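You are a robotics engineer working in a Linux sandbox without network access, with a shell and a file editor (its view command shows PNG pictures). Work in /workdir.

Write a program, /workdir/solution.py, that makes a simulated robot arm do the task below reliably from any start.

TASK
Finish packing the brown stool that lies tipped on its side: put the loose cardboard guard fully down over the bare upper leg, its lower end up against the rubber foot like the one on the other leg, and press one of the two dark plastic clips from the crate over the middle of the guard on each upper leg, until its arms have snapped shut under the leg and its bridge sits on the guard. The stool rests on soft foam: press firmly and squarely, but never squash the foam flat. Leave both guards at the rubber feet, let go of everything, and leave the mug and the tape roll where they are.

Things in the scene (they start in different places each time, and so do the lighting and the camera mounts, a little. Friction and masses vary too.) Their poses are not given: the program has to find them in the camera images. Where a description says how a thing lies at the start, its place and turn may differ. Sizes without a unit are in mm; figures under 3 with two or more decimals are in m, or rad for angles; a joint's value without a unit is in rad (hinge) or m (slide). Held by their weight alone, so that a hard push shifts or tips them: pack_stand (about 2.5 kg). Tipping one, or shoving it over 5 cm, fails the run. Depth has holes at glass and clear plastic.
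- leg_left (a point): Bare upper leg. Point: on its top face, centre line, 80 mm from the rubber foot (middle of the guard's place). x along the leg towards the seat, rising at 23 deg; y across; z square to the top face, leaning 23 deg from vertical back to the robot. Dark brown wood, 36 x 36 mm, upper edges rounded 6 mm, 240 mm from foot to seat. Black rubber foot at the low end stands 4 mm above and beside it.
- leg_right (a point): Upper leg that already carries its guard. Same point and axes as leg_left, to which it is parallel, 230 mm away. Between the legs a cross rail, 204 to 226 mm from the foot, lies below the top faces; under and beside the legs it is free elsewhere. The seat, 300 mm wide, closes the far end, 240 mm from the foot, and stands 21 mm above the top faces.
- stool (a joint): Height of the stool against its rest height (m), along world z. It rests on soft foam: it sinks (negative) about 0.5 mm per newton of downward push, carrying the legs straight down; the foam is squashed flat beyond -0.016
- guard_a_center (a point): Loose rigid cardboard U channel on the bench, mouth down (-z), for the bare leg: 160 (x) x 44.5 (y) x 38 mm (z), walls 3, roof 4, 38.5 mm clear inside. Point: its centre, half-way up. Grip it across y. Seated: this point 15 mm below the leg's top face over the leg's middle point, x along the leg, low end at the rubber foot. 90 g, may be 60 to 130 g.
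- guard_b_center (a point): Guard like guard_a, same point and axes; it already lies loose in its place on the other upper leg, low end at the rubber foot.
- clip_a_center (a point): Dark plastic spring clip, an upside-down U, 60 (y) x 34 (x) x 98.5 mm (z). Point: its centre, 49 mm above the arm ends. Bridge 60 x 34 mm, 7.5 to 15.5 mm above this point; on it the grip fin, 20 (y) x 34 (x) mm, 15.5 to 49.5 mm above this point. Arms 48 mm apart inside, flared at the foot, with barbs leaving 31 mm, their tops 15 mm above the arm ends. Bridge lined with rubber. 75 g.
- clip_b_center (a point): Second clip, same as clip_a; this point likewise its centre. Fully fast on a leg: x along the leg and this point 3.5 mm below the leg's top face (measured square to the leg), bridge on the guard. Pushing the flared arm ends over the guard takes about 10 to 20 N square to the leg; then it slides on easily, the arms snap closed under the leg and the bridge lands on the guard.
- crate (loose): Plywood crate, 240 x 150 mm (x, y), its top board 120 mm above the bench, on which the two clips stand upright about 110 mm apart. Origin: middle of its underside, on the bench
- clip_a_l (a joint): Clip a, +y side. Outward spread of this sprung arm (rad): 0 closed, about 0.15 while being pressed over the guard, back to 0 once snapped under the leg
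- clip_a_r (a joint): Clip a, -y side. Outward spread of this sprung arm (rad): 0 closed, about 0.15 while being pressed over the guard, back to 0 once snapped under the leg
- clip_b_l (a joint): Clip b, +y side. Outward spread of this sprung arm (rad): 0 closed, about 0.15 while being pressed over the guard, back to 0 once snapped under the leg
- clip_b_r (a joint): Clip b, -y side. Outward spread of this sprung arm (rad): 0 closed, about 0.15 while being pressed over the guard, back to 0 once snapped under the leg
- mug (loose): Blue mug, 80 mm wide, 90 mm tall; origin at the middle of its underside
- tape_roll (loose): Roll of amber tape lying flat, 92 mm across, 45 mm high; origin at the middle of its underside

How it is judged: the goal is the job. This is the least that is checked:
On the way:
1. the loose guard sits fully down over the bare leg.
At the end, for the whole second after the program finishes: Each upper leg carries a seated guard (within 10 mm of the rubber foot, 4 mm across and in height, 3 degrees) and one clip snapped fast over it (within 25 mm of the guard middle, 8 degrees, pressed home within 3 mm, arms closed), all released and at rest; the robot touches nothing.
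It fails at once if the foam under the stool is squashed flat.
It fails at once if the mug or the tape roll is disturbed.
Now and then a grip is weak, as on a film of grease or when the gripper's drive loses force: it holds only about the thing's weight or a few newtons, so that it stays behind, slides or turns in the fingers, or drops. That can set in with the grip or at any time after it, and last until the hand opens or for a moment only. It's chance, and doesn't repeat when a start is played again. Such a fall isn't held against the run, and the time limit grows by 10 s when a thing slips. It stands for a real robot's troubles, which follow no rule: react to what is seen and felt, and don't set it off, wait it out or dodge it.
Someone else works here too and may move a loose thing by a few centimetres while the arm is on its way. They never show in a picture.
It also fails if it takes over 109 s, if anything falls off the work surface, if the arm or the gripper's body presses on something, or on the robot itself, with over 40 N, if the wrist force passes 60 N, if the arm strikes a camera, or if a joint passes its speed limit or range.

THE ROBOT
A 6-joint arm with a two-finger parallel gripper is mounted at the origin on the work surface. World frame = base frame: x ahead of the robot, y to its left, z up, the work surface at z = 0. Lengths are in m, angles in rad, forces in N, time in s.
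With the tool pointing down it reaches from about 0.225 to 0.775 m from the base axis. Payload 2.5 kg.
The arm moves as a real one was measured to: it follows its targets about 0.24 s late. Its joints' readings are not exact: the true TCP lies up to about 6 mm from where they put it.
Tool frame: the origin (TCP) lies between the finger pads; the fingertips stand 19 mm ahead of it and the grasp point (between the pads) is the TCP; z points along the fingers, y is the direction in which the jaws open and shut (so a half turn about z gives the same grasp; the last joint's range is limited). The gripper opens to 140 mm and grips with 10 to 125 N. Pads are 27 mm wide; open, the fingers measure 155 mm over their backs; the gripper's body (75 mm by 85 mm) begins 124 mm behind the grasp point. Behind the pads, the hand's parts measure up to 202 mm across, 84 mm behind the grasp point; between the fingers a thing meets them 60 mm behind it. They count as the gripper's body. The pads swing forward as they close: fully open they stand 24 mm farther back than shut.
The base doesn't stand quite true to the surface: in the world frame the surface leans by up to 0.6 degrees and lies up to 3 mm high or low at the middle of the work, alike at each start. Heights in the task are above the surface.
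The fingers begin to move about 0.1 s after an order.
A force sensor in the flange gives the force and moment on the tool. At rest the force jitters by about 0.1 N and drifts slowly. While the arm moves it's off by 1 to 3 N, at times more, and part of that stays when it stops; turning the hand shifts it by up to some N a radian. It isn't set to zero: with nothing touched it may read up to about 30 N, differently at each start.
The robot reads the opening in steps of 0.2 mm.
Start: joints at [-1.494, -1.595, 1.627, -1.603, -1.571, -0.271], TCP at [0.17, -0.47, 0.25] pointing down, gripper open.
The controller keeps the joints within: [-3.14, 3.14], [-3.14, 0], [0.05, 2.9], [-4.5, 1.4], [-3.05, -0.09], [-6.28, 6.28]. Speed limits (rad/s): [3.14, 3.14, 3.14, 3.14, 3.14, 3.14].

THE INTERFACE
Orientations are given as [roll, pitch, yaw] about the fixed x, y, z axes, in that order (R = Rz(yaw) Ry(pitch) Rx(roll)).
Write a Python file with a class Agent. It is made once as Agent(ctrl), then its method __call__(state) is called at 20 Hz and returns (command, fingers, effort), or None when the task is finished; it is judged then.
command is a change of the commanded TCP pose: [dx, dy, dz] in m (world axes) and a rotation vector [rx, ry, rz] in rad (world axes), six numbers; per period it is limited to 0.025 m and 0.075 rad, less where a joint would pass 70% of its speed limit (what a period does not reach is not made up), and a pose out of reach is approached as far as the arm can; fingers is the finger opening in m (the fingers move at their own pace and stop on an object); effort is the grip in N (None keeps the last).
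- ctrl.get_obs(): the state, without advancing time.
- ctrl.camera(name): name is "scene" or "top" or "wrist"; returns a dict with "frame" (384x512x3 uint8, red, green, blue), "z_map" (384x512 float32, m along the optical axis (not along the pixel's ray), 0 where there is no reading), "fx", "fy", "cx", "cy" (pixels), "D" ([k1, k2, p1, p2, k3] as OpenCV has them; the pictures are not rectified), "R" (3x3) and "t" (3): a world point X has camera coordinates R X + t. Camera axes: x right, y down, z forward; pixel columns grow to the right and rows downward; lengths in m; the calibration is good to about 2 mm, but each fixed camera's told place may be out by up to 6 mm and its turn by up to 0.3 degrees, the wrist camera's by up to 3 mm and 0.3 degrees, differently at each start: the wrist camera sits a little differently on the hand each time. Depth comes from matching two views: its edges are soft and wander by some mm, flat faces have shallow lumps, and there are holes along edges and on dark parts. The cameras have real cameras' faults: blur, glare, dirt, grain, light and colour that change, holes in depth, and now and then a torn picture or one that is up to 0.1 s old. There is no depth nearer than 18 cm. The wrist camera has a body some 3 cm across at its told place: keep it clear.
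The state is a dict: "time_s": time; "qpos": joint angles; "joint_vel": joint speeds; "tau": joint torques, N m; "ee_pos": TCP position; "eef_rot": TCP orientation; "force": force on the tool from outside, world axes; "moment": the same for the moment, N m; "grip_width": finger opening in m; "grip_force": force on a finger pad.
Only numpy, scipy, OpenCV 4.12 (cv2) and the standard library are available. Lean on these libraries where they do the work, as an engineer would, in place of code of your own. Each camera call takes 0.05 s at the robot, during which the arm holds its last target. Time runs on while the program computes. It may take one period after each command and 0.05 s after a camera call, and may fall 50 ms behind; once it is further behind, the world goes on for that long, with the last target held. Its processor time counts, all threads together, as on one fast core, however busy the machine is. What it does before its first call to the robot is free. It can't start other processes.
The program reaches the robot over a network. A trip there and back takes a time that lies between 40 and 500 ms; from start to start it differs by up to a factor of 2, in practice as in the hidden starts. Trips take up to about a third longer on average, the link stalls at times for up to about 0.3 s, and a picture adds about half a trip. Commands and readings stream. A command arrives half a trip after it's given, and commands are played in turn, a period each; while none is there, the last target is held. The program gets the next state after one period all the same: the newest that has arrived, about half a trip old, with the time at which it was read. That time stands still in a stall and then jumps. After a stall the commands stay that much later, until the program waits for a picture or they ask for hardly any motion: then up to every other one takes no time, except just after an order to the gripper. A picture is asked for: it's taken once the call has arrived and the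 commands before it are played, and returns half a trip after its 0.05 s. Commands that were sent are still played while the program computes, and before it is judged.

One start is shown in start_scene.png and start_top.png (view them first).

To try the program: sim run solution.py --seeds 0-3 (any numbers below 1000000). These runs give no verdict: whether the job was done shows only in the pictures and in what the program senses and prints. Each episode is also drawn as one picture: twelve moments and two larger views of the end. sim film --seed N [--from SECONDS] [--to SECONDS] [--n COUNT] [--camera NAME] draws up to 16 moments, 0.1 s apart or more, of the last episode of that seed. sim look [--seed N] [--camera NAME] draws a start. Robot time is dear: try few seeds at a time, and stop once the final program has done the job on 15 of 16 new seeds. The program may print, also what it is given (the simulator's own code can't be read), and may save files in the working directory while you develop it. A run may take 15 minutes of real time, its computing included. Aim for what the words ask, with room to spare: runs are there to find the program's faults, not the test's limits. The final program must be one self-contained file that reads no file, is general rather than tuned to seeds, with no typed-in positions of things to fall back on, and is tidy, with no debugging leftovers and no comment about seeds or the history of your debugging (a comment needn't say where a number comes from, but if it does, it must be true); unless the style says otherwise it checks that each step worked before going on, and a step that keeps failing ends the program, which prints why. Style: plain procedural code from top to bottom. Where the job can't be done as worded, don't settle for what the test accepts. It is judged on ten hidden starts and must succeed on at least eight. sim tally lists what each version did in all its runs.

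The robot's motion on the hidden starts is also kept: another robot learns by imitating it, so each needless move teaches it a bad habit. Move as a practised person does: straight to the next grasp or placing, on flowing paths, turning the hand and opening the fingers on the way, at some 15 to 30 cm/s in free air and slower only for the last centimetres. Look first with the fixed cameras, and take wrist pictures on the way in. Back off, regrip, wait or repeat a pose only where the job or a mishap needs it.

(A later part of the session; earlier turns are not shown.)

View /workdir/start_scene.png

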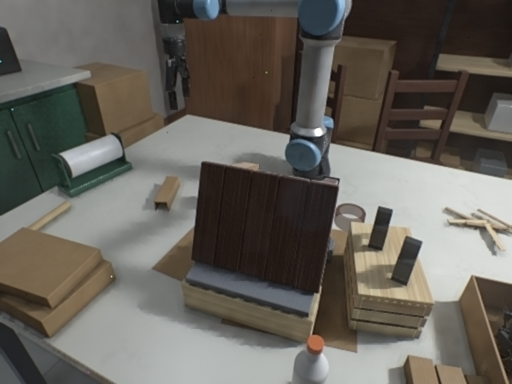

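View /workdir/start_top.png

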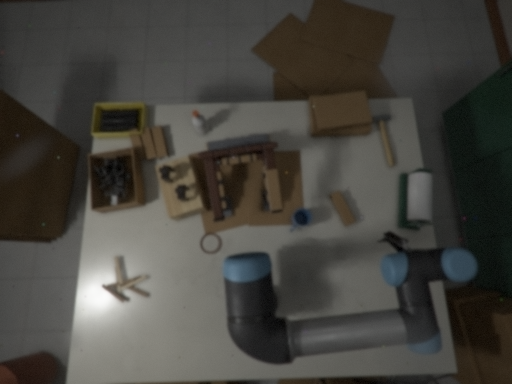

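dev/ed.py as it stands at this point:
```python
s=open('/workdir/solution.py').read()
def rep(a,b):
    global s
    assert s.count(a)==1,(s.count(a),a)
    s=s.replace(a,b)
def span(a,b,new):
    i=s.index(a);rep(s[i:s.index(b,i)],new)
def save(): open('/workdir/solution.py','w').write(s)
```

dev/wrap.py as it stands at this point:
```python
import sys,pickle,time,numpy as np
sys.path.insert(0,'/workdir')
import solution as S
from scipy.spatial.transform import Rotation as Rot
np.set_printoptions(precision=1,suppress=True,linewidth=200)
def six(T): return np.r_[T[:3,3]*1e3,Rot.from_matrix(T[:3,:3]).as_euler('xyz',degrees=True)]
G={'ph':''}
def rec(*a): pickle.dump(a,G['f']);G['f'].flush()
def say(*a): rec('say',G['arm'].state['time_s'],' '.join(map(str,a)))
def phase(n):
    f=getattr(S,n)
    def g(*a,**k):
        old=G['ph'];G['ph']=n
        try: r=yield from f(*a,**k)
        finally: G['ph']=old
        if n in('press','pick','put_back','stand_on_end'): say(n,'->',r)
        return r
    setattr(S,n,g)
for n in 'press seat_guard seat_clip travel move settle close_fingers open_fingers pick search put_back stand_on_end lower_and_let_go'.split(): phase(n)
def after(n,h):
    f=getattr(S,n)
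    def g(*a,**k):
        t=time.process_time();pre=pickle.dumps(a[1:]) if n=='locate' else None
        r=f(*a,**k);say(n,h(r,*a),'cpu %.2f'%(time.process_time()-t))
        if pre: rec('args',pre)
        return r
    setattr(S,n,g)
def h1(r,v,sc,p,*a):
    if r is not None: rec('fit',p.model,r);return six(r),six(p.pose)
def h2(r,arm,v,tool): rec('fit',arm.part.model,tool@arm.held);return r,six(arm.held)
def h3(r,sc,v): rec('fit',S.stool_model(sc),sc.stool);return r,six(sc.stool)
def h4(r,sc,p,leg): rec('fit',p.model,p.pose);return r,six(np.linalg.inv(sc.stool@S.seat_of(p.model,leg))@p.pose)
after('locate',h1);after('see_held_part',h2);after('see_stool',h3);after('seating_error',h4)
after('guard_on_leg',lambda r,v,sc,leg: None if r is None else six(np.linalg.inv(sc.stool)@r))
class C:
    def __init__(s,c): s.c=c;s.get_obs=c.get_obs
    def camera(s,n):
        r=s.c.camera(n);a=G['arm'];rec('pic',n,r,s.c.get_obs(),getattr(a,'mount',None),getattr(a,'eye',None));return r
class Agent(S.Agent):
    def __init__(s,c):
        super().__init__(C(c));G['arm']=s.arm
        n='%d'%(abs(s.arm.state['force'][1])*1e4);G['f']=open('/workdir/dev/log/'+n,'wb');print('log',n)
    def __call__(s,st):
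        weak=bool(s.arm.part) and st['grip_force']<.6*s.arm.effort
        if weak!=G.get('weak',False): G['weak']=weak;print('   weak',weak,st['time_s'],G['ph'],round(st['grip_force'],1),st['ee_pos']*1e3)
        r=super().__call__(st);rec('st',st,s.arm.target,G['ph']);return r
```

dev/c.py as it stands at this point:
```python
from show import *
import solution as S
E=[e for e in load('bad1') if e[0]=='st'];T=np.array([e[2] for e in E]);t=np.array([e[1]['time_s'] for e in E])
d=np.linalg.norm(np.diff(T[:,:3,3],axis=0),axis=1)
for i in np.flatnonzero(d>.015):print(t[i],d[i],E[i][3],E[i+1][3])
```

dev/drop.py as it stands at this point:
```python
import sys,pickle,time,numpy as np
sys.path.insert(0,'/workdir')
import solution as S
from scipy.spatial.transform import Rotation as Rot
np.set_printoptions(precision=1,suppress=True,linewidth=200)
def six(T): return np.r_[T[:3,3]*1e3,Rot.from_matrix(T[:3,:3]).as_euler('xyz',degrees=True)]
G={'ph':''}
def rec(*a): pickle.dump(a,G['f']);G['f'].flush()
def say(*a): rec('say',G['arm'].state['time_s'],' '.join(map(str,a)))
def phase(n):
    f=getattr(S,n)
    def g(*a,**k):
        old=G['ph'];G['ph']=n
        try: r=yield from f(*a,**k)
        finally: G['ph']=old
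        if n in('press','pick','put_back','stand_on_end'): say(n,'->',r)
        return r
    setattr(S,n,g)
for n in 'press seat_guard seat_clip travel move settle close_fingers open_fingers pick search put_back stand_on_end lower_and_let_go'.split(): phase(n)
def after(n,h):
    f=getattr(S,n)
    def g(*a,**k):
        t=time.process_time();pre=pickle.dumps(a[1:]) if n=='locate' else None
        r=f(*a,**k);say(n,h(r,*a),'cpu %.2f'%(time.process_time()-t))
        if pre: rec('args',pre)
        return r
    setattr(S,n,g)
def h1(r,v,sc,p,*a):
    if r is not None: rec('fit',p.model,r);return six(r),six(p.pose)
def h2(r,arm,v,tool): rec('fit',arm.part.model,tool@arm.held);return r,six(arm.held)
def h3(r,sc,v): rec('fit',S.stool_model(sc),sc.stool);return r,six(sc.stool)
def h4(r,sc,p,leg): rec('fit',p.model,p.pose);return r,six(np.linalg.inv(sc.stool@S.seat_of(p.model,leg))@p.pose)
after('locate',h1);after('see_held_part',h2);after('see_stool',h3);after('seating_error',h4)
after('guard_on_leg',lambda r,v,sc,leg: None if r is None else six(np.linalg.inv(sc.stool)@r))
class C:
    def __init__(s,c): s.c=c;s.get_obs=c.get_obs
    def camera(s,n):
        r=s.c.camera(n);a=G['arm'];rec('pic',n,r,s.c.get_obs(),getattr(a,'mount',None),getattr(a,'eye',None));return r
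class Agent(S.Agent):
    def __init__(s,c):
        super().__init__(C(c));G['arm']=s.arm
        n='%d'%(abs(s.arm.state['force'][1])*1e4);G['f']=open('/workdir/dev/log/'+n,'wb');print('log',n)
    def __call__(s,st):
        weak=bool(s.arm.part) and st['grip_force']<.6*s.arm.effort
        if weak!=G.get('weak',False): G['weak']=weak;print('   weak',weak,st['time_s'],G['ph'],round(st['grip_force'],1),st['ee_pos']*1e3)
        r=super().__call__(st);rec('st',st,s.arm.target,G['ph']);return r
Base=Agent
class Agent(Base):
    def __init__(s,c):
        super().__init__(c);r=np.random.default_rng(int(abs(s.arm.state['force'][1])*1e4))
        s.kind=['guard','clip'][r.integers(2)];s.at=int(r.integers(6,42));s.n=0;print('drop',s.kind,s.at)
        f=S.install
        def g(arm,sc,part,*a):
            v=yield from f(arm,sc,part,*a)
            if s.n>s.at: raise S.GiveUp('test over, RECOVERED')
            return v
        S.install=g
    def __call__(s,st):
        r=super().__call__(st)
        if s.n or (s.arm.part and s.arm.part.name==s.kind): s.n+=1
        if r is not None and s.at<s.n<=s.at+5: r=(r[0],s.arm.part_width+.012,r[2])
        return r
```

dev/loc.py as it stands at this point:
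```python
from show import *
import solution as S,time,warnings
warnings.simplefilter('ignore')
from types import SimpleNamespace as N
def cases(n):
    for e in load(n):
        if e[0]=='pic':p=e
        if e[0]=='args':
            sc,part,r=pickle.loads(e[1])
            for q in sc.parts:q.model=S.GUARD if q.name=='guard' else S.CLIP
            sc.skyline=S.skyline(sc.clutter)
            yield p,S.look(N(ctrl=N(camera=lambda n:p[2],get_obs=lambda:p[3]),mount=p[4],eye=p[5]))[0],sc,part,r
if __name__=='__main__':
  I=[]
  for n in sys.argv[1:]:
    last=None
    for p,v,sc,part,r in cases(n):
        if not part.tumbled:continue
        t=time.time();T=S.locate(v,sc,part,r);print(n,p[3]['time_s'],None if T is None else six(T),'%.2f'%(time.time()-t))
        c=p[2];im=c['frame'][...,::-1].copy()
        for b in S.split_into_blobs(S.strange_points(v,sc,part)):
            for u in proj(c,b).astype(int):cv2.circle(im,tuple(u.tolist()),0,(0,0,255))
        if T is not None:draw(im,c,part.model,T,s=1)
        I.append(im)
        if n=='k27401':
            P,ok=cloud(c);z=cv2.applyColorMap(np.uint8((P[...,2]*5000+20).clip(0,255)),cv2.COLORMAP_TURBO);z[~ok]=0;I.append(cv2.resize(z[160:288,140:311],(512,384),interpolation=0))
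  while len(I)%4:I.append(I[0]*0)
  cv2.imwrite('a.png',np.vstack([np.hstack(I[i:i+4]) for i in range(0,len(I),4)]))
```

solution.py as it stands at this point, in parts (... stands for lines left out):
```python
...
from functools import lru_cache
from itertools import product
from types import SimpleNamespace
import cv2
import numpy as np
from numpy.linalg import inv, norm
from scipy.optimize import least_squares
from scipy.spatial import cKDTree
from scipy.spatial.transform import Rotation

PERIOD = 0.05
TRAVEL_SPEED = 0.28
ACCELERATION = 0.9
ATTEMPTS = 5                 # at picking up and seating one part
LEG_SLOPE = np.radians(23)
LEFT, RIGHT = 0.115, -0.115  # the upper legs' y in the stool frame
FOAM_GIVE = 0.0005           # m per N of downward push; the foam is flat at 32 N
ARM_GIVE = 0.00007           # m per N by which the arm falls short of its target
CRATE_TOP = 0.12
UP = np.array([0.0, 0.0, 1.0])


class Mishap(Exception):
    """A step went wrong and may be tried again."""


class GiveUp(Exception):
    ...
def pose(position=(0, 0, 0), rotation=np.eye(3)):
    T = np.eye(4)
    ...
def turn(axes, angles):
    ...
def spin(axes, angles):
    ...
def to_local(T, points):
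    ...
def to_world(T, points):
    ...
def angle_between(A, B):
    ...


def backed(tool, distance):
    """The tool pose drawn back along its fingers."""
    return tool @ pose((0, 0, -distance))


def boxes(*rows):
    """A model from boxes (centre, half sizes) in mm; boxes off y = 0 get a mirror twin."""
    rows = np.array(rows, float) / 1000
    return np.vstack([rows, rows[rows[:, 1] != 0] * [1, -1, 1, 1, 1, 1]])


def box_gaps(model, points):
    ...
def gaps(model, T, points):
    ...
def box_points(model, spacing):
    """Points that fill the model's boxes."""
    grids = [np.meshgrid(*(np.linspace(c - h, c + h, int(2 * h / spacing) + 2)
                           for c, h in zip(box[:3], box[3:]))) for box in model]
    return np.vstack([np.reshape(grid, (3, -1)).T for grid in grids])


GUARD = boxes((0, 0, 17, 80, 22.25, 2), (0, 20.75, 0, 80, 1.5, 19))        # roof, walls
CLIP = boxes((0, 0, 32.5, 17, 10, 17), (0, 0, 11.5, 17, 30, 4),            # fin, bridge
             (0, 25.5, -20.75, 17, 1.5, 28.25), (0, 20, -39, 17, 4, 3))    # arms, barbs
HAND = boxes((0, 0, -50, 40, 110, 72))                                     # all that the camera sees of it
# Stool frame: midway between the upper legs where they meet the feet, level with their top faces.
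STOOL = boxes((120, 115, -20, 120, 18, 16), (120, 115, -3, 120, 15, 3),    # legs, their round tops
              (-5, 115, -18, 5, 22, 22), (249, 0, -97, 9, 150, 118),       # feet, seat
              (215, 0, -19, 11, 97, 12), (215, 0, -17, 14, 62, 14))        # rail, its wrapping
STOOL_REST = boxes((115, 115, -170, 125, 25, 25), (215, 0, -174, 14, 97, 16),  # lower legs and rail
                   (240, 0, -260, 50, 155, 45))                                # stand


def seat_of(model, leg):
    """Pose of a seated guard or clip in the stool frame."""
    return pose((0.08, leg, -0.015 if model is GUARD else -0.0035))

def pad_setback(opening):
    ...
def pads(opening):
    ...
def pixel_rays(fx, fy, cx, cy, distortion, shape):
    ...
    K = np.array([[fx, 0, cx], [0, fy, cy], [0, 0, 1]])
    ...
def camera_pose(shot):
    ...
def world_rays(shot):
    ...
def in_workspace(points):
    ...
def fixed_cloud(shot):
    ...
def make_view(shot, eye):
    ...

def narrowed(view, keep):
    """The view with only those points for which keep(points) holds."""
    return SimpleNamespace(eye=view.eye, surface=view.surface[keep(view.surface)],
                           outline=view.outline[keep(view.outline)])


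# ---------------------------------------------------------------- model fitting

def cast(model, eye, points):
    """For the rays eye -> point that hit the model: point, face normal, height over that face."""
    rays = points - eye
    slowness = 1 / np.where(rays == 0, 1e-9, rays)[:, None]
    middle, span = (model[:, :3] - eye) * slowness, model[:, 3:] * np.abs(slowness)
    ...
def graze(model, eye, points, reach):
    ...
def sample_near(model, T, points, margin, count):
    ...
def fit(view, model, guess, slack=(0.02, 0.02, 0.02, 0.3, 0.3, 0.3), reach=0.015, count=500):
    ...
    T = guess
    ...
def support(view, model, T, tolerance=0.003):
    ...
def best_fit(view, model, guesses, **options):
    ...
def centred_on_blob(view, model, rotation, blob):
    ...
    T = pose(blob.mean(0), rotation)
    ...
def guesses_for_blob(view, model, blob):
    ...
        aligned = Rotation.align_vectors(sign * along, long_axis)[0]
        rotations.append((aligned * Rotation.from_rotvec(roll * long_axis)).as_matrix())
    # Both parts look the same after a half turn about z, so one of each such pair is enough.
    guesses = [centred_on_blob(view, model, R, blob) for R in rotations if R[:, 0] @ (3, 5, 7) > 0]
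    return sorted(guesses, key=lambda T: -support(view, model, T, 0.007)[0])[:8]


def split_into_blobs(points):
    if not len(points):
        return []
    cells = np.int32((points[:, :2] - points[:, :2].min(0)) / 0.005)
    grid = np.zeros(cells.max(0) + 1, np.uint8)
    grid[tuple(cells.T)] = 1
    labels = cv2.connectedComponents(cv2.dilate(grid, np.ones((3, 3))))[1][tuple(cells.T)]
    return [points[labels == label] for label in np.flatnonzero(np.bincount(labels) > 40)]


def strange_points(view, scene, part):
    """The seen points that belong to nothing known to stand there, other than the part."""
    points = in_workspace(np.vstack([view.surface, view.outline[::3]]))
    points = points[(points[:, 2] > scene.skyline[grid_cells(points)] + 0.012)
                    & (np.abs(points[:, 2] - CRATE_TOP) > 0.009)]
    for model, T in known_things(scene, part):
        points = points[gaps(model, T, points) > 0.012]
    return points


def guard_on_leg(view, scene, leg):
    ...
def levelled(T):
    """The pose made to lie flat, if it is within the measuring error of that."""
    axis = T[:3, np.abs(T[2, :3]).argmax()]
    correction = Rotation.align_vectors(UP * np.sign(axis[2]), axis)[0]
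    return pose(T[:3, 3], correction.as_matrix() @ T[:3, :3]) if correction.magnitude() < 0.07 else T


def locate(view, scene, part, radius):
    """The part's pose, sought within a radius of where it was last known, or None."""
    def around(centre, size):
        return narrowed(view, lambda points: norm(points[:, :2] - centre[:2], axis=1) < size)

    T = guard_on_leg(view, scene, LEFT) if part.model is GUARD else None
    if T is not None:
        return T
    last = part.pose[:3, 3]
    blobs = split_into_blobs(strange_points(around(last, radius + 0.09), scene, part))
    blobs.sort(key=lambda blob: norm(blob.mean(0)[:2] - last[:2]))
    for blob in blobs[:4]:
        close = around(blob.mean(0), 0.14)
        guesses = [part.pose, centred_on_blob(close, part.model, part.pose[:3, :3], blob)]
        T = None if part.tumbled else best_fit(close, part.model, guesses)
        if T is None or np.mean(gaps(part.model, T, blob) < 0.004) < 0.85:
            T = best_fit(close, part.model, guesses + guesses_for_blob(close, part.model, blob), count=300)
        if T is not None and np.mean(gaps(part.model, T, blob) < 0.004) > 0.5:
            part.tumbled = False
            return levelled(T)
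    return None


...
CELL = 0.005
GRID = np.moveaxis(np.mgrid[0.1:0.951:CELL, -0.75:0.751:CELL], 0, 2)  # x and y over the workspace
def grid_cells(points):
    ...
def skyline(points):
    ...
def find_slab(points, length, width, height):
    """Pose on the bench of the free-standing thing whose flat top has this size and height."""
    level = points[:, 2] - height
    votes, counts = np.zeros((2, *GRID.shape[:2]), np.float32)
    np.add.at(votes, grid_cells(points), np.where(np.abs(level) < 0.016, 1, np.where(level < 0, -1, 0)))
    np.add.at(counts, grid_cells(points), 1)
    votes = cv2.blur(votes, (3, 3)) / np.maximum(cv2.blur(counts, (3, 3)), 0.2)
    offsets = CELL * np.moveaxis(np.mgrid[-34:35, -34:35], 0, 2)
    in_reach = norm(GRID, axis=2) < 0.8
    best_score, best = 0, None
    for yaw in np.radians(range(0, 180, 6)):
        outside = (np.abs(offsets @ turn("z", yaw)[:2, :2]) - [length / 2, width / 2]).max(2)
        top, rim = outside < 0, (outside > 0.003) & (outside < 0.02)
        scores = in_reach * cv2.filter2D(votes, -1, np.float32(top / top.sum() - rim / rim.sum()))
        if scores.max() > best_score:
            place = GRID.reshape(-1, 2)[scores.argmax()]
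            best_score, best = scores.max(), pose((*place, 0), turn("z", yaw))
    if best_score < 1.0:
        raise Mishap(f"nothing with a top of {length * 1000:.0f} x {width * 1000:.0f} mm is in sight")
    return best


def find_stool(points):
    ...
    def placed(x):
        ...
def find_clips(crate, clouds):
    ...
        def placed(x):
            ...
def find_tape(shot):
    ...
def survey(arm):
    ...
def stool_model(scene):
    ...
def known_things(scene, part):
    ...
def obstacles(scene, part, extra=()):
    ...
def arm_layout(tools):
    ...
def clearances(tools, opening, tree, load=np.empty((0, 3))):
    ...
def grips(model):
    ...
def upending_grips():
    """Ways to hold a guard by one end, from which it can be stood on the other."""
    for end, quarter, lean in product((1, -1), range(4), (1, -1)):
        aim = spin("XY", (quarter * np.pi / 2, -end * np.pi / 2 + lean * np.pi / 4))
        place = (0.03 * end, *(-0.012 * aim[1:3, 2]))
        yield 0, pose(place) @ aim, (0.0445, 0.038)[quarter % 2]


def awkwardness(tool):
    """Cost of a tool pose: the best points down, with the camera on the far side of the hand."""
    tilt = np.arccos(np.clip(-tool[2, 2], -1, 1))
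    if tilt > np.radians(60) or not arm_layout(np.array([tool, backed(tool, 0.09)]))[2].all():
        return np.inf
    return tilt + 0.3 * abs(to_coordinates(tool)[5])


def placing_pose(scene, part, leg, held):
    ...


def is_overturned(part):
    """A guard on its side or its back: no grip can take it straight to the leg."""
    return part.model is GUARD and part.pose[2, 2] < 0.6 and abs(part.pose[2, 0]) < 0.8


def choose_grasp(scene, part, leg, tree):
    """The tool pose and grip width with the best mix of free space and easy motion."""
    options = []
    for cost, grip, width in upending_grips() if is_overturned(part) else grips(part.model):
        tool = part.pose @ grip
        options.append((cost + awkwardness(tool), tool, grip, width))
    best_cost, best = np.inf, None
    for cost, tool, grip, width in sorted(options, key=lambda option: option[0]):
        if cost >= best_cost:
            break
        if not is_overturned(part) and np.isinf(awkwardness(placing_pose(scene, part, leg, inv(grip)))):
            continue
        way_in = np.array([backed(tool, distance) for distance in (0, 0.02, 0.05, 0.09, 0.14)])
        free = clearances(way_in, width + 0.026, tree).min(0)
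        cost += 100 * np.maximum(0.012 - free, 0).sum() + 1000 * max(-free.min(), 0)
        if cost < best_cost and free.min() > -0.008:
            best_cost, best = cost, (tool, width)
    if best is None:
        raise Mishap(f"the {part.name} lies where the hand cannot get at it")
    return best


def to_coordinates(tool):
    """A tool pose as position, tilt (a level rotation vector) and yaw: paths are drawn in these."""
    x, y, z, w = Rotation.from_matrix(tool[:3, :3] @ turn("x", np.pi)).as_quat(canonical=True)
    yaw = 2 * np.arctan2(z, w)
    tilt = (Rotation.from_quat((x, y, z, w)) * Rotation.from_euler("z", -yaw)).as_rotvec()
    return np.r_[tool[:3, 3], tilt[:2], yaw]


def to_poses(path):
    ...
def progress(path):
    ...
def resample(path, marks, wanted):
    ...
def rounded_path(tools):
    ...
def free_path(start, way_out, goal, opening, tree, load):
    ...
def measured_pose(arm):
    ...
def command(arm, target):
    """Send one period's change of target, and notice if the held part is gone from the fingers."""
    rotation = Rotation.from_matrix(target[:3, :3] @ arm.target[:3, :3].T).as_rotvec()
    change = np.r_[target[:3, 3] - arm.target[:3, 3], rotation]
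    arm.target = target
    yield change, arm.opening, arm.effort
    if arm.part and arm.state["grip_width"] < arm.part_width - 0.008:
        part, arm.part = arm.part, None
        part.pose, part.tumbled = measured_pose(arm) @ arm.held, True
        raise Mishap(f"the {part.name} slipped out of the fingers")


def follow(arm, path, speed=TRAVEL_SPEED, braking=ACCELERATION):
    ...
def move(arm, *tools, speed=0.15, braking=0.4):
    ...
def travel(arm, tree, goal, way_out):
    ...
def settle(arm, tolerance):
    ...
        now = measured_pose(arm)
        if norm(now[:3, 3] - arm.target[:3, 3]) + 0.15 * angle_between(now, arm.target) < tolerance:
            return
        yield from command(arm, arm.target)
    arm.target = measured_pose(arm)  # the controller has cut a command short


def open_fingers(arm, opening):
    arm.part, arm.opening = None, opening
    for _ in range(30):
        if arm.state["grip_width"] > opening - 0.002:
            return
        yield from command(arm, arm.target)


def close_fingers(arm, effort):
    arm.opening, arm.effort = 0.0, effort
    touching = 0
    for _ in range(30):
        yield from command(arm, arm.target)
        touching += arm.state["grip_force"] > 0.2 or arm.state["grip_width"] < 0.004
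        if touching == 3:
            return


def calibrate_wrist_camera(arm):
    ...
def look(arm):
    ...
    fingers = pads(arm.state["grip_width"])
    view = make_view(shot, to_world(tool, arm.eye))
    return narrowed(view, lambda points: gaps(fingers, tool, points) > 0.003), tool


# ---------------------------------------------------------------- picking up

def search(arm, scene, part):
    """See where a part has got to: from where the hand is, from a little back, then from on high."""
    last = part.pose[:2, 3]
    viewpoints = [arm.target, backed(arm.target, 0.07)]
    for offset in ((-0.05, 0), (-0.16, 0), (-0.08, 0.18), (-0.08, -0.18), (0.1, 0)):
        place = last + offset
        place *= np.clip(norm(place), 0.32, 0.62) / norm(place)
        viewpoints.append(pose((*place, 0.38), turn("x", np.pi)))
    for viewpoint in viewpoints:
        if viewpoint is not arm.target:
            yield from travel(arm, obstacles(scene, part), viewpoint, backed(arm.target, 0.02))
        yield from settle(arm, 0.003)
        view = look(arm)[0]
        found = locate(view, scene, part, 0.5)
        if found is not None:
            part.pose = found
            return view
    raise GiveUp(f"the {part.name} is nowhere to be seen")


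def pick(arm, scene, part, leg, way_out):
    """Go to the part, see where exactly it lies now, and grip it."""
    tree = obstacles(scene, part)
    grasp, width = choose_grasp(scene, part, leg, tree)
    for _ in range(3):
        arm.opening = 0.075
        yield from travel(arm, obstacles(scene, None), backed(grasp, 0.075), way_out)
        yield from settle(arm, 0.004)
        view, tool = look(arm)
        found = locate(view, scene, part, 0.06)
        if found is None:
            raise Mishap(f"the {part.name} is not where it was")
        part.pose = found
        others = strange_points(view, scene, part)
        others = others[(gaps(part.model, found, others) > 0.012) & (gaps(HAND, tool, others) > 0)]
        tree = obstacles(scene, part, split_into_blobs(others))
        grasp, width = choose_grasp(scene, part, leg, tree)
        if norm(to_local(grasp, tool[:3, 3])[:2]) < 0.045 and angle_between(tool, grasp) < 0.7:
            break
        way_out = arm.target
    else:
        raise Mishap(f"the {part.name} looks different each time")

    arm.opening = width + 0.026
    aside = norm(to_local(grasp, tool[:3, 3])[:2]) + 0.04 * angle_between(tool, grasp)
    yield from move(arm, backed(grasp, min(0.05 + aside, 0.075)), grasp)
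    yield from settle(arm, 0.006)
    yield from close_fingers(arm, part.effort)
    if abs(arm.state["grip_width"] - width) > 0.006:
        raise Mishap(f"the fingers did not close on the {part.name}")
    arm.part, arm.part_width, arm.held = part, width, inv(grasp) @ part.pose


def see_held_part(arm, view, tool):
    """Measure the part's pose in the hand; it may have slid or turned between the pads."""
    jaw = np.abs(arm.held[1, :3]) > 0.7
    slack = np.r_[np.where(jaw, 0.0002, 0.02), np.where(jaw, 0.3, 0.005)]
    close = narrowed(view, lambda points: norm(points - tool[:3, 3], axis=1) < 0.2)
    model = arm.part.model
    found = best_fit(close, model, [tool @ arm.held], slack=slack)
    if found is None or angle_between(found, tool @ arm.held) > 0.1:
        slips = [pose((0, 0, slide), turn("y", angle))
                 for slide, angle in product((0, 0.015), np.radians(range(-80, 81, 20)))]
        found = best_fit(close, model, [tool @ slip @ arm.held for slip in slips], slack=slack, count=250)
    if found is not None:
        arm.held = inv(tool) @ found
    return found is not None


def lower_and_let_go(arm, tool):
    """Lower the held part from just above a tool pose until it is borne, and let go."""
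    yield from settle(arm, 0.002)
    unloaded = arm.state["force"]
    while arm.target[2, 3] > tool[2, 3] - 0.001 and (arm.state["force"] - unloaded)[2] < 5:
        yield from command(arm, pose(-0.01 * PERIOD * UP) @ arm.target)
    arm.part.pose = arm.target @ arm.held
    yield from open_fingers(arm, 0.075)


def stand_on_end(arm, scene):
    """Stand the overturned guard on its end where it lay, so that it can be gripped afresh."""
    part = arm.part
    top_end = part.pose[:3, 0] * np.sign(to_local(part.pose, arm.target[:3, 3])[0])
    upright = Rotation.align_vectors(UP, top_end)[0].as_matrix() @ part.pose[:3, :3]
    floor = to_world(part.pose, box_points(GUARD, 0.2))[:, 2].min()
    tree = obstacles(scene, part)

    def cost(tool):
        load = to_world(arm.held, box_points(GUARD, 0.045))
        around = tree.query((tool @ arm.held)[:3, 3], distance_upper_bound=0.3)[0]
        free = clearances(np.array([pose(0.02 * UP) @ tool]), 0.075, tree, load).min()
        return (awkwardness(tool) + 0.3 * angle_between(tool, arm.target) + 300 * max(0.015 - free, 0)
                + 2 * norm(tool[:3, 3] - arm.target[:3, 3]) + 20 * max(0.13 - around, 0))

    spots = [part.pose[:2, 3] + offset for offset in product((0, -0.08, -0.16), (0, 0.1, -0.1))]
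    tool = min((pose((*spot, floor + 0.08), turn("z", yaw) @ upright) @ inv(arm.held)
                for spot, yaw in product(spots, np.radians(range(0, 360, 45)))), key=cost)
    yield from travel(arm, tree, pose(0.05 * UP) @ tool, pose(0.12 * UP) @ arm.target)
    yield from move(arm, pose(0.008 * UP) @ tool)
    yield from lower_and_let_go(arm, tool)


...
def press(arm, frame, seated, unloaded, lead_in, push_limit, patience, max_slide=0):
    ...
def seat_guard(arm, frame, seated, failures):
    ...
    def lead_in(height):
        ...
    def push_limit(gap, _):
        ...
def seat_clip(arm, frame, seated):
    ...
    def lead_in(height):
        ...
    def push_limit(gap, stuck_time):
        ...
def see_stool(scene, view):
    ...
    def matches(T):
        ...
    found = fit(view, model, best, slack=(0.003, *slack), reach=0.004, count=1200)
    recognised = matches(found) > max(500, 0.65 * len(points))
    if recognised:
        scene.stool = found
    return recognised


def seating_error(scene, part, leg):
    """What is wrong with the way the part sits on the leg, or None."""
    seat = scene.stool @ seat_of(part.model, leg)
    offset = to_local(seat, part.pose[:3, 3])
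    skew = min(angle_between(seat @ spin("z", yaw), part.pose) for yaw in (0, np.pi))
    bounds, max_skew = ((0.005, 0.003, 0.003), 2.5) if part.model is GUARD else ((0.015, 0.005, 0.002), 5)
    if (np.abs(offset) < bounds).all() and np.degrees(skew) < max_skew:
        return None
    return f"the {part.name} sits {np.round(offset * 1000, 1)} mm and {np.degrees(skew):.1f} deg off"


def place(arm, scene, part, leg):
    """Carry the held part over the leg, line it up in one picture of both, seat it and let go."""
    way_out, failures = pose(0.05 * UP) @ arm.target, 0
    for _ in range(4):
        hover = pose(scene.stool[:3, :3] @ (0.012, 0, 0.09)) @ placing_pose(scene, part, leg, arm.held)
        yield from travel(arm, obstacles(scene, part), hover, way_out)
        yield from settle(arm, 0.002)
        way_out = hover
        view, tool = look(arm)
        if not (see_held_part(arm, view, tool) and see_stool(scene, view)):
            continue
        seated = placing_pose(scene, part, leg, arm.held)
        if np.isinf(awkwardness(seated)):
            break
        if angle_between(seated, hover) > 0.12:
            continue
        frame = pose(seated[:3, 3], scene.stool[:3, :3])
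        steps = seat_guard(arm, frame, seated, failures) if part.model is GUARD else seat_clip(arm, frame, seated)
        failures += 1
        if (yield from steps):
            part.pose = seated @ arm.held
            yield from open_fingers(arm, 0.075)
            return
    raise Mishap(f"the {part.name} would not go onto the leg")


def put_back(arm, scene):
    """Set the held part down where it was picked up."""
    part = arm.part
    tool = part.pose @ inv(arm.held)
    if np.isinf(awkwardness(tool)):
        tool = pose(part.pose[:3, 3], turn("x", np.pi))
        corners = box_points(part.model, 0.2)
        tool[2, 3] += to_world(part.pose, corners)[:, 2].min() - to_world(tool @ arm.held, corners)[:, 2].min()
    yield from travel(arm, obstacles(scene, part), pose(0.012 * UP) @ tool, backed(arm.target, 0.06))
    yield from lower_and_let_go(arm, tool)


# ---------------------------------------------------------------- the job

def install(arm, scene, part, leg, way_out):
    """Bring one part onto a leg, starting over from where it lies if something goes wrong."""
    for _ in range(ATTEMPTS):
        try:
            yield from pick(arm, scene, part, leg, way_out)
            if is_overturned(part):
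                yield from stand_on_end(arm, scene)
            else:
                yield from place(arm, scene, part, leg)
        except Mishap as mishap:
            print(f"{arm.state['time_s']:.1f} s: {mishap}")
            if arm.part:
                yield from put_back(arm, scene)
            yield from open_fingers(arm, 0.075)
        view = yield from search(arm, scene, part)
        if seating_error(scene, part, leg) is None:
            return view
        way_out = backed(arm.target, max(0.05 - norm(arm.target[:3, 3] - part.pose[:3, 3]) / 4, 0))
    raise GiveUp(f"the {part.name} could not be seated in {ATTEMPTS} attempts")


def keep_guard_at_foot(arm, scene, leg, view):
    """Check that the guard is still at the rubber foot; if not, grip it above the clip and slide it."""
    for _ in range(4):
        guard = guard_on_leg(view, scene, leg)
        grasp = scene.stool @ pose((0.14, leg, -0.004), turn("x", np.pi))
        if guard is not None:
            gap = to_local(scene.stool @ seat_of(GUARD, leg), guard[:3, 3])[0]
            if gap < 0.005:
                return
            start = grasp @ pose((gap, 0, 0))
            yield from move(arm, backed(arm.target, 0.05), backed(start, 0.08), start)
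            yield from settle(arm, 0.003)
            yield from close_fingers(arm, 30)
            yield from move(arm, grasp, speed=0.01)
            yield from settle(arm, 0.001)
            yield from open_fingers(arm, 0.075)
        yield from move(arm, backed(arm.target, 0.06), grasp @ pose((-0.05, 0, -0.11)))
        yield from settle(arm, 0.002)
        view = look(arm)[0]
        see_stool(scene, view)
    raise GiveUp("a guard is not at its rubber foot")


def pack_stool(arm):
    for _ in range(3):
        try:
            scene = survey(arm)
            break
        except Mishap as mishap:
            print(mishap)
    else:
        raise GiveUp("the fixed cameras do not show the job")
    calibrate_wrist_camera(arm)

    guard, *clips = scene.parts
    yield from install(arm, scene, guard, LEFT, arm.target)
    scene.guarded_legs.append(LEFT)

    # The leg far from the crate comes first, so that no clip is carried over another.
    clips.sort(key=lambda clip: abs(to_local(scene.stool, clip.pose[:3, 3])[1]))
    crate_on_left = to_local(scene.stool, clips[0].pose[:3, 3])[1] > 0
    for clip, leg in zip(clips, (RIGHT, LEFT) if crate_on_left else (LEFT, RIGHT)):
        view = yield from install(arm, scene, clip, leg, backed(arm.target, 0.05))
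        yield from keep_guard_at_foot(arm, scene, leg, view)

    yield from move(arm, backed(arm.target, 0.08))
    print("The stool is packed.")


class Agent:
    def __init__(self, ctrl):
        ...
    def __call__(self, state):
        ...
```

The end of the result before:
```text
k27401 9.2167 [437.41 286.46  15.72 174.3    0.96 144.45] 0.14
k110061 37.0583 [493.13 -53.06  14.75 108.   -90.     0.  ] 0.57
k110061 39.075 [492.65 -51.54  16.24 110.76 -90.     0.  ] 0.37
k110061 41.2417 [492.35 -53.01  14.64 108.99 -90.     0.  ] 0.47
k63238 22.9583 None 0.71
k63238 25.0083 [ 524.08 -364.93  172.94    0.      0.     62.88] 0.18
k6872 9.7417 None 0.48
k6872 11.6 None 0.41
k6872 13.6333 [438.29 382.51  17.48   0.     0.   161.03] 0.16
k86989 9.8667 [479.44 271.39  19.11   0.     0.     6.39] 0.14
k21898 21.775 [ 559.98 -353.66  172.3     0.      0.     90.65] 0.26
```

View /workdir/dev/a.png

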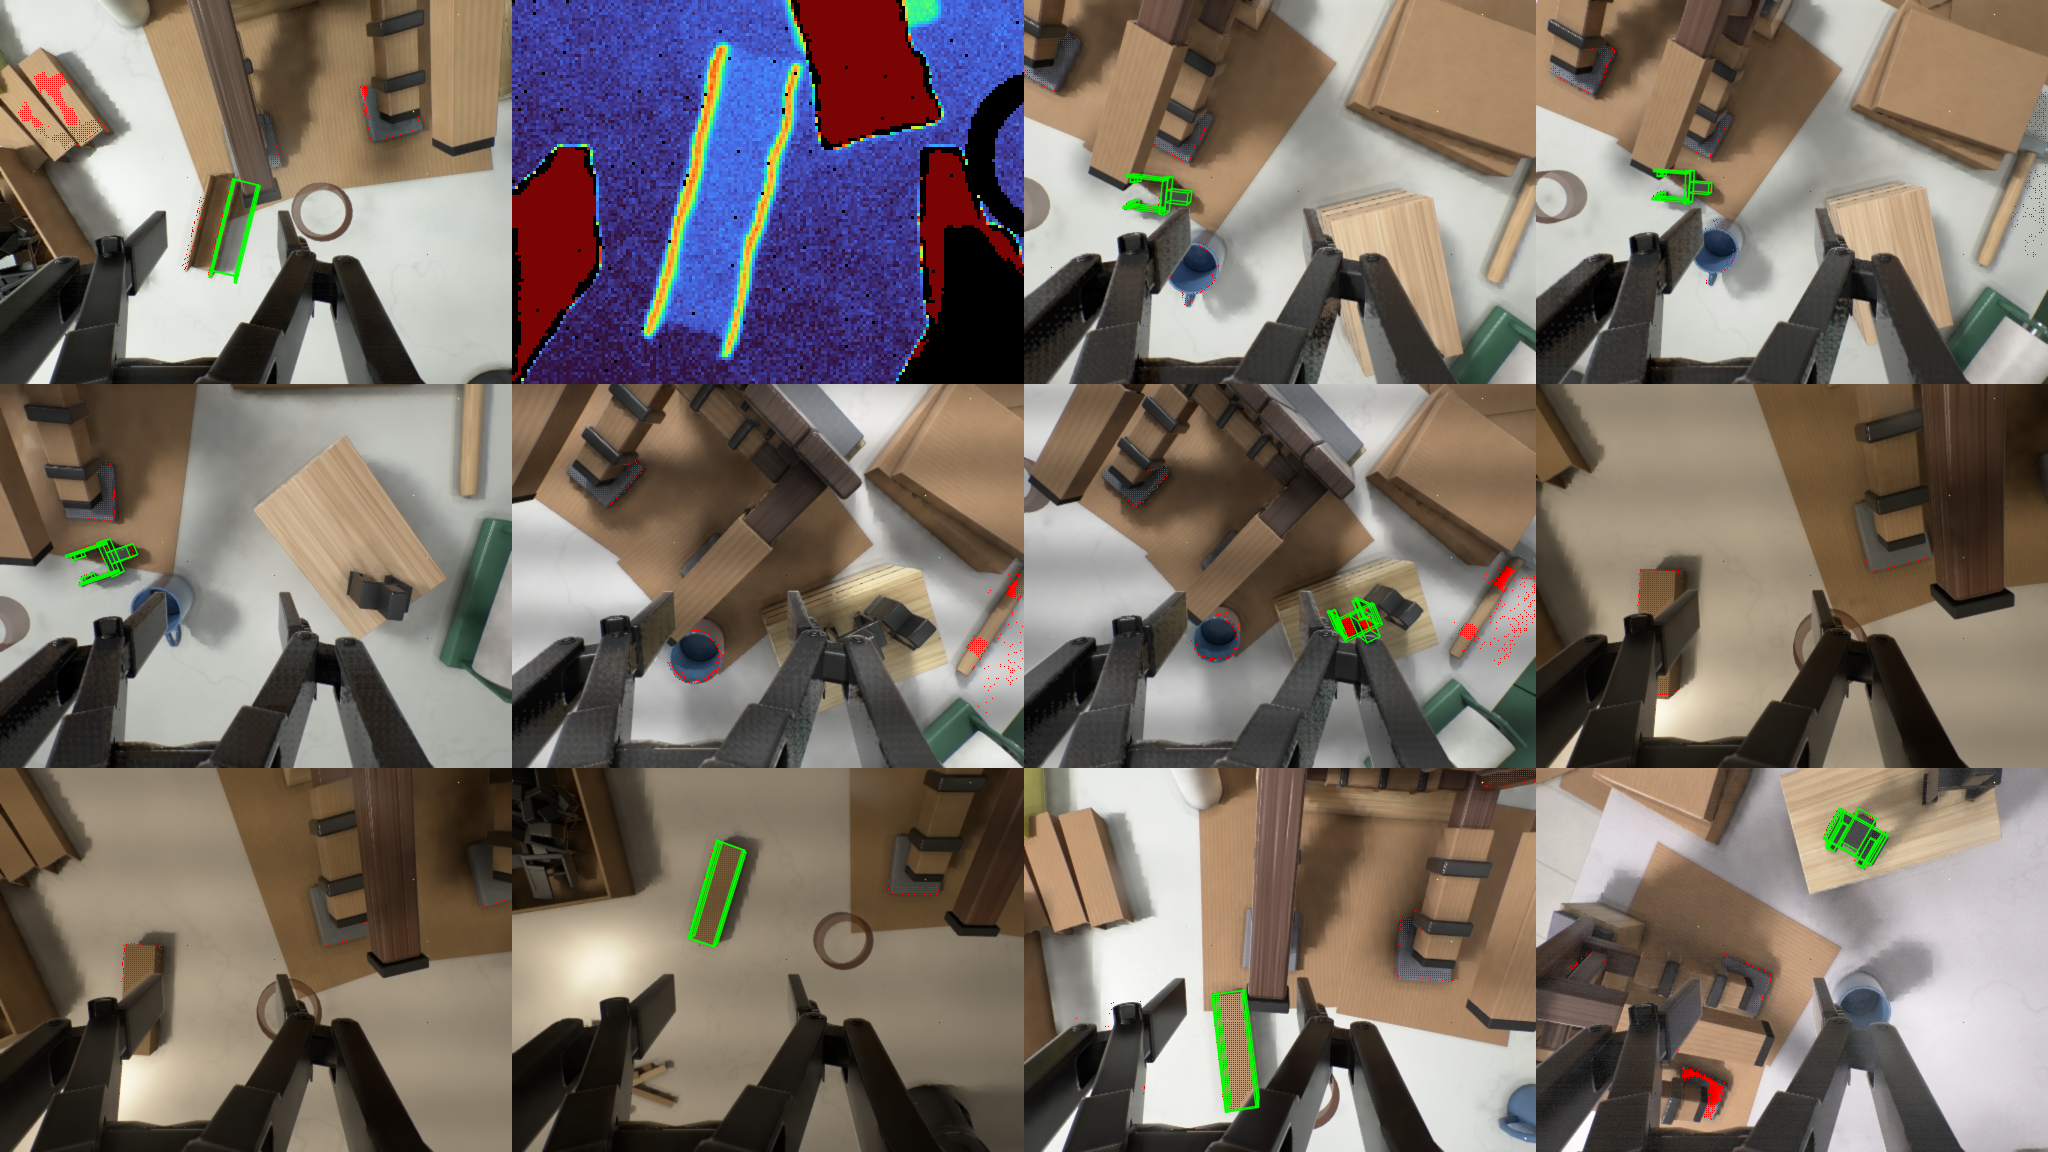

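```bash
cd /workdir/dev; python3 - <<'E'
from ed import *
rep('''                   (240, 0, -260, 50, 155, 45))                                # stand
''','''                   (240, 0, -260, 50, 155, 45), (-3, 115, -198, 36, 38, 14))   # stand, foam pads
''')
span('def split_into_blobs','def strange_points','''def split_into_blobs(points, bridged=0.015):
    """The sizeable groups of points, seen from above, that gaps wider than bridged keep apart."""
    if not len(points):
        return []
    grid = np.zeros(GRID.shape[:2], np.uint8)
    grid[grid_cells(points)] = 1
    grid = cv2.dilate(grid, np.ones((round(bridged / CELL),) * 2))
    labels = cv2.connectedComponents(grid)[1][grid_cells(points)]
    return [points[labels == label] for label in np.flatnonzero(np.bincount(labels) > 40)]


''')
rep('''> 0.009)]
    for model''','''> 0.009) & (norm(points[:, :2], axis=1) < REACH)]
    for model''')
rep('norm(GRID, axis=2) < 0.8','norm(GRID, axis=2) < REACH')
rep('CRATE_TOP = 0.12\n','CRATE_TOP = 0.12\nREACH = 0.82                 # nothing further from the base than this is taken for a part\n')
span('def locate','# ------','''def locate(view, scene, part):
    """The part's pose, sought round where it was last known, or None."""
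    T = guard_on_leg(view, scene, LEFT) if part.model is GUARD else None
    if T is not None:
        return T
    last = part.pose[:2, 3]
    strange = strange_points(around(view, last, 0.5 if part.dropped else 0.16), scene, part)
    blobs = split_into_blobs(strange)
    if part.model is GUARD and (part.dropped or is_overturned(part)):
        blobs += split_into_blobs(strange, 0.045)  # on its back it shows as two thin walls
    found = []
    for blob in sorted(blobs, key=lambda blob: norm(blob.mean(0)[:2] - last))[:4]:
        close = around(view, blob.mean(0), 0.14)
        guesses = [part.pose, centred_on_blob(close, part.model, part.pose[:3, :3], blob)]
        T = None if part.dropped else best_fit(close, part.model, guesses)
        if T is not None and np.mean(gaps(part.model, T, blob) < 0.005) > 0.85:
            return levelled(T)
        T = best_fit(close, part.model, guesses + guesses_for_blob(close, part.model, blob), count=300)
        if T is not None and np.mean(gaps(part.model, T, blob) < 0.005) > 0.5:
            found.append((support(close, part.model, T)[0], T))
    return levelled(max(found, key=lambda item: item[0])[1]) if found else None


''')
rep('''# ---------------------------------------------------------------- model fitting''','''def around(view, centre, radius):
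    return narrowed(view, lambda points: norm(points[:, :2] - centre[:2], axis=1) < radius)


# ---------------------------------------------------------------- model fitting''')
import ed
ed.s=ed.s.replace('tumbled','dropped')
span('def grips','def awkwardness','''def placing_grips(model):
    """Ways to hold a part that let it be put on a leg: (cost, tool pose on the part, width)."""
    for pitch, quarter in product(np.radians((0, 15, -15, 30, -30, 50, -50)), range(4)):
        aim = spin("ZYX", (quarter * np.pi / 2, pitch, np.pi))
        if model is CLIP:  # on the fin, the fingertips just clear of the bridge
            tips = 0.019 * np.cos(pitch) + 0.0135 * abs(np.sin(pitch))
            point = (*(-0.013 * aim[:2, 2]), 0.017 + tips)
            yield 3 * abs(pitch) + 3 * (quarter % 2), pose(point) @ aim, (0.02, 0.034)[quarter % 2]
        elif quarter % 2 == 0:
            for shift in (0, 0.02, -0.02, 0.04, -0.04):
                yield 3 * abs(pitch) + 30 * abs(shift), pose((shift, 0, 0.008)) @ aim, 0.0445


def rests(model):
    """Ways a part can lie: (the axis that is up, height of its centre, cost of starting from there)."""
    x, y, z = np.eye(3)
    if model is GUARD:
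        return [(z, 0.019, 0), (x, 0.08, 2), (-x, 0.08, 2), (y, 0.022, 8), (-y, 0.022, 8), (-z, 0.019, 8)]
    return [(z, 0.049, 0), (x, 0.017, 2), (-x, 0.017, 2), (y, 0.031, 4), (-y, 0.031, 4)]


def rescue_grips(model):
    """Ways to hold a part just to move it; the cheap ones let it be set down a better way up."""
    x, y, z = np.eye(3)
    if model is GUARD:
        holds = [(jaws, shift * x, width) for (jaws, width), shift
                 in product(((y, 0.0445), (z, 0.038)), (0.03, -0.03, 0.06, -0.06))]
    else:
        holds = [(y, 0.0115 * z, 0.06), (x, 0.02 * z, 0.034)]
    for (jaws, point, width), sign, angle in product(holds, (1, -1), np.radians(range(0, 360, 15))):
        pointing = Rotation.from_rotvec(angle * jaws).apply(np.roll(jaws, 1))
        if model is GUARD and pointing @ point > 0.01:
            continue  # its long end would meet the palm
        cost = min((cost for up, _, cost in rests(model) if pointing @ up < -0.7), default=9)
        aim = np.column_stack([np.cross(sign * jaws, pointing), sign * jaws, pointing])
        yield cost + 10 * norm(point), pose(point - 0.014 * pointing, aim), width


''')
span('def choose_grasp','def to_coordinates','''def best_grasp(part_pose, grips, tree):
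    """Cost, tool pose and width of the grip with the best mix of free space and easy motion."""
    options = [(cost + awkwardness(part_pose @ grip), part_pose @ grip, width) for cost, grip, width in grips]
    best = np.inf, None, None
    for cost, tool, width in sorted(options, key=lambda option: option[0]):
        if cost >= best[0]:
            break
        way_in = np.array([backed(tool, distance) for distance in (0, 0.02, 0.05, 0.09, 0.14)])
        free = clearances(way_in, width + FINGER_ROOM, tree).min(0)
        cost += 100 * np.maximum(0.012 - free, 0).sum() + 1000 * max(-free.min(), 0)
        if cost < best[0] and free.min() > -0.002:
            best = cost, tool, width
    return best


def choose_grasp(part, tree):
    """Tool pose and width to grip the part with, and whether that grip can take it to the leg."""
    for direct in (False,) if is_overturned(part) else (True, False):
        _, tool, width = best_grasp(part.pose, (placing_grips if direct else rescue_grips)(part.model), tree)
        if tool is not None:
            return tool, width, direct
    raise GiveUp(f"the {part.name} lies where the hand cannot get at it")


def choose_set_down(part, held, tree):
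    """A tool pose that sets the held part on a free bit of bench, handy for the next grasp."""
    spots = GRID[::10, ::10].reshape(-1, 2)
    spots = spots[(np.abs(norm(spots, axis=1) - 0.48) < 0.12) & (spots[:, 0] > 0.15) & (np.abs(spots[:, 1]) < 0.48)]
    room = cKDTree(tree.data[::3, :2]).query(spots)[0]
    spot_costs = 2 * norm(spots - part.pose[:2, 3], axis=1) + 30 * np.maximum(0.16 - room, 0)
    options = []
    for i, (up, height, cost), yaw in product(np.argsort(spot_costs)[:3], rests(part.model),
                                              np.radians(range(0, 360, 45))):
        lying = pose((*spots[i], height), turn("z", yaw) @ Rotation.align_vectors(UP, up)[0].as_matrix())
        options.append((cost + spot_costs[i] + awkwardness(lying @ inv(held)), lying))
    for cost, lying in sorted(options, key=lambda option: option[0]):
        if np.isfinite(cost) and best_grasp(lying, [(0, inv(held), 0.06)], tree)[1] is not None:
            return lying @ inv(held)
    raise GiveUp(f"there is no place to set the {part.name} down")


''')
rep('ATTEMPTS = 5 ','OPENING = 0.075              # of the fingers between grips\nFINGER_ROOM = 0.026          # by which they are wider than the part as they go round it\nATTEMPTS = 6 ')
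ed.s=ed.s.replace('open_fingers(arm, 0.075)','open_fingers(arm)')
span('def open_fingers','def close_fingers','''def open_fingers(arm):
    if arm.opening == 0:
        arm.opening = max(OPENING, arm.state["grip_width"] + FINGER_ROOM)
    arm.part = None
    for _ in range(30):
        if arm.state["grip_width"] > arm.opening - 0.002:
            return
        yield from command(arm, arm.target)


''')
span('def search','def see_held_part','''def search(arm, scene, part):
    """See where a part has got to: from where the hand is, else from further back, else from on high."""
    last = part.pose[:3, 3]
    viewpoints = [arm.target]
    if norm(arm.target[:3, 3] - last) < 0.07:
        viewpoints.append(backed(arm.target, 0.07))
    for offset in ((-0.08, 0), (-0.2, 0), (-0.1, 0.18), (-0.1, -0.18), (0.08, 0)):
        spot = last[:2] + offset
        spot *= np.clip(norm(spot), 0.3, 0.62) / norm(spot)
        viewpoints.append(pose((*spot, 0.38), turn("x", np.pi)))
    for count, viewpoint in enumerate(viewpoints):
        if count:
            yield from travel(arm, obstacles(scene, part), viewpoint, backed(arm.target, 0.02))
        yield from settle(arm, 0.003)
        view = look(arm)[0]
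        found = locate(view, scene, part)
        if found is not None:
            part.pose, part.dropped = found, False
            return view
        part.dropped |= count > 0
    raise GiveUp(f"the {part.name} is nowhere to be seen")


def pick(arm, scene, part, way_out):
    """Go to the part, see exactly where it lies and grip it; returns whether it can go to the leg so."""
    grasp, width, direct = choose_grasp(part, obstacles(scene, part))
    for _ in range(3):
        arm.opening = max(OPENING, width + FINGER_ROOM)
        yield from travel(arm, obstacles(scene, None), backed(grasp, 0.075), way_out)
        yield from settle(arm, 0.004)
        view, tool = look(arm)
        found = locate(view, scene, part)
        if found is None:
            raise Mishap(f"the {part.name} is not where it was")
        part.pose = found
        others = strange_points(view, scene, part)
        others = others[(gaps(part.model, found, others) > 0.012) & (gaps(HAND, tool, others) > 0)]
        grasp, width, direct = choose_grasp(part, obstacles(scene, part, split_into_blobs(others)))
        aside, twist = norm(to_local(grasp, tool[:3, 3])[:2]), angle_between(tool, grasp)
        if aside < 0.06 and twist < 0.7:
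            break
        way_out = arm.target
    else:
        raise Mishap(f"the {part.name} looks different each time")

    arm.opening = width + FINGER_ROOM
    yield from move(arm, backed(grasp, min(0.05 + aside + 0.04 * twist, 0.075)), grasp)
    yield from settle(arm, 0.006)
    yield from close_fingers(arm, part.effort)
    if abs(arm.state["grip_width"] - width) > 0.006:
        raise Mishap(f"the fingers did not close on the {part.name}")
    arm.part, arm.part_width, arm.held = part, width, inv(grasp) @ part.pose
    return direct


''')
span('def lower_and_let_go','# ------','''def set_down(arm, scene):
    """Set the held part down on the bench, the best way up that this grip allows, and let go."""
    part = arm.part
    tree = obstacles(scene, part)
    tool = choose_set_down(part, arm.held, tree)
    yield from travel(arm, tree, pose(0.04 * UP) @ tool, lifted(arm.target))
    yield from move(arm, pose(0.007 * UP) @ tool)
    yield from settle(arm, 0.002)
    unloaded = arm.state["force"]
    while arm.target[2, 3] > tool[2, 3] - 0.005 and (arm.state["force"] - unloaded)[2] < 4:
        yield from command(arm, pose(-0.006 * PERIOD * UP) @ arm.target)
    yield from command(arm, measured_pose(arm))
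    part.pose = arm.target @ arm.held
    yield from open_fingers(arm)


''')
span('def put_back','# ------','')
rep('def boxes(','''def lifted(tool):
    """The tool pose a little up and back: where a part that was just gripped is free of its support."""
    return pose(0.03 * UP) @ backed(tool, 0.025)


def boxes(''')
rep('way_out, failures = pose(0.05 * UP) @ arm.target, 0','way_out, failures = lifted(arm.target), 0')
span('def install','def keep_guard','''def install(arm, scene, part, leg):
    """Bring one part onto a leg, starting over if need be; returns the view that shows it seated."""
    for _ in range(ATTEMPTS):
        try:
            if (yield from pick(arm, scene, part)):
                yield from place(arm, scene, part, leg)
            if arm.part:
                print(f"{arm.state['time_s']:.1f} s: the {part.name} needs a new grip")
                yield from set_down(arm, scene)
        except Mishap as mishap:
            print(f"{arm.state['time_s']:.1f} s: {mishap}")
            part.dropped |= arm.part is not None
            yield from open_fingers(arm)
        view = yield from search(arm, scene, part)
        if is_seated(scene, part, leg):
            return view
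    raise GiveUp(f"the {part.name} could not be seated in {ATTEMPTS} attempts")


''')
rep('def pick(arm, scene, part, way_out):','def pick(arm, scene, part):')
rep('''obstacles(scene, part))
    for _ in range(3):''','''obstacles(scene, part))
    astride = any(norm(other.pose[:3, 3] - arm.target[:3, 3]) < 0.075 for other in scene.parts)
    way_out = backed(arm.target, 0.05) if astride else arm.target
    for _ in range(3):''')
rep('guard, LEFT, arm.target)','guard, LEFT)')
rep('clip, leg, backed(arm.target, 0.05))','clip, leg)')
rep('''    raise Mishap(f"the {part.name} would not go onto the leg")
''','')
span('def seating_error','def place(','''def is_seated(scene, part, leg):
    seat = scene.stool @ seat_of(part.model, leg)
    offset = np.abs(to_local(seat, part.pose[:3, 3]))
    skew = np.degrees(min(angle_between(seat @ spin("z", yaw), part.pose) for yaw in (0, np.pi)))
    if part.model is GUARD:
        return (offset < (0.005, 0.003, 0.003)).all() and skew < 2.5
    return (offset < (0.018, 0.005, 0.002)).all() and skew < 5


''')
rep('''    if arm.part and arm.state["grip_width"] < arm.part_width - 0.008:
        part, arm.part = arm.part, None
        part.pose, part.dropped = measured_pose(arm) @ arm.held, True
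''','''    part = arm.part
    if part and arm.state["grip_force"] > 1:
        part.pose = measured_pose(arm) @ arm.held
    if part and arm.state["grip_width"] < arm.part_width - 0.008:
''')
save()
w=open('wrap.py').read()
w=w.replace(' put_back stand_on_end lower_and_let_go',' set_down').replace("'seating_error'","'is_seated'").replace('import solution as S','import solution as S,warnings;warnings.filterwarnings("ignore","Gimbal")')
d=open('drop.py').read();d=w+d[d.index('Base=Agent'):]
open('wrap.py','w').write(w);open('drop.py','w').write(d)
l=open('loc.py').read().replace('sc,part,r=pickle.loads(e[1])',"sc,part,*r=pickle.loads(e[1]);part.dropped=getattr(part,'tumbled',getattr(part,'dropped',0))").replace('not part.tumbled','not part.dropped').replace('locate(v,sc,part,r)','locate(v,sc,part)');open('loc.py','w').write(l)
E
sed -i "s/'seating'/'is_seated'/" sm.py; python3 loc.py k27401 k110061 k63238 k6872 k86989 k21898; cd ..; sim run dev/drop.py --seeds 11 & sim run dev/drop.py --seeds 13; wait
```

```text
k27401 9.2167 [437.41 286.46  15.72 174.3    0.96 144.45] 0.55
k110061 37.0583 [493.13 -53.06  14.75 108.   -90.     0.  ] 0.33
k110061 39.075 [492.74 -52.09  15.23 111.24 -90.     0.  ] 0.18
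k110061 41.2417 [492.35 -53.01  14.64 108.99 -90.     0.  ] 0.22
k63238 22.9583 None 0.16
k63238 25.0083 [ 524.08 -364.95  172.94    0.      0.     62.86] 0.30
k6872 9.7417 None 0.52
k6872 11.6 None 0.27
k6872 13.6333 [438.29 382.51  17.48   0.     0.   161.03] 0.31
k86989 9.8667 [479.44 271.32  19.16   0.     0.     6.38] 0.61
k21898 21.775 [ 560.   -353.66  172.24    0.      0.     90.66] 0.47
seed 11: ran (31.11 s, 1.94 s of it while the program computed)
  peaks (forces smoothed over 0.04 s; joint_speed as a share of its limit): {'wrist_N': 8.07, 'joint_speed': 0.3}
  printed:
    log 27401
    drop guard 18
       weak True 8.0583 travel 0.0 [408.3 286.  209.9]
    8.3 s: the guard slipped out of the fingers
       weak False 8.3917 open_fingers 0.0 [433.2 271.9 293.6]
    13.5 s: the fingers did not close on the guard
    17.4 s: the fingers did not close on the guard
    21.4 s: the fingers did not close on the guard
    25.2 s: the fingers did not close on the guard
    29.0 s: the fingers did not close on the guard
    Stopped: the guard could not be seated in 6 attempts
seed 11 drawn, picture: /workdir/pics/film_34_11.png
1 run
seed 13: ran (63.91 s, 2.68 s of it while the program computed)
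  peaks (forces smoothed over 0.04 s; joint_speed as a share of its limit): {'wrist_N': 31.74, 'joint_speed': 0.37}; upsets: ['guard_a was moved 32 mm at 3.5 s']
  printed:
    log 110061
    drop clip 15
       weak True 7.025 travel 11.9 [381.7 252.5  26.7]
    7.6 s: the guard slipped out of the fingers
       weak False 7.65 open_fingers 0.0 [382.5 252.7  77. ]
       weak True 26.775 travel 15.5 [ 564.1 -364.3  335.1]
    27.1 s: the clip slipped out of the fingers
       weak False 27.1667 open_fingers 0.0 [ 566.7 -281.7  379.2]
    32.4 s: the clip needs a new grip
       weak True 34.1333 travel 40.8 [ 326.2 -229.1  149.9]
       weak False 34.275 travel 84.1 [ 295.8 -253.5  147.2]
    39.7 s: the clip needs a new grip
    46.3 s: the clip needs a new grip
    52.8 s: the clip needs a new grip
    59.1 s: the clip needs a new grip
    Stopped: the clip could not be seated in 6 attempts
seed 13 drawn, picture: /workdir/pics/film_35_13.png
1 run
```

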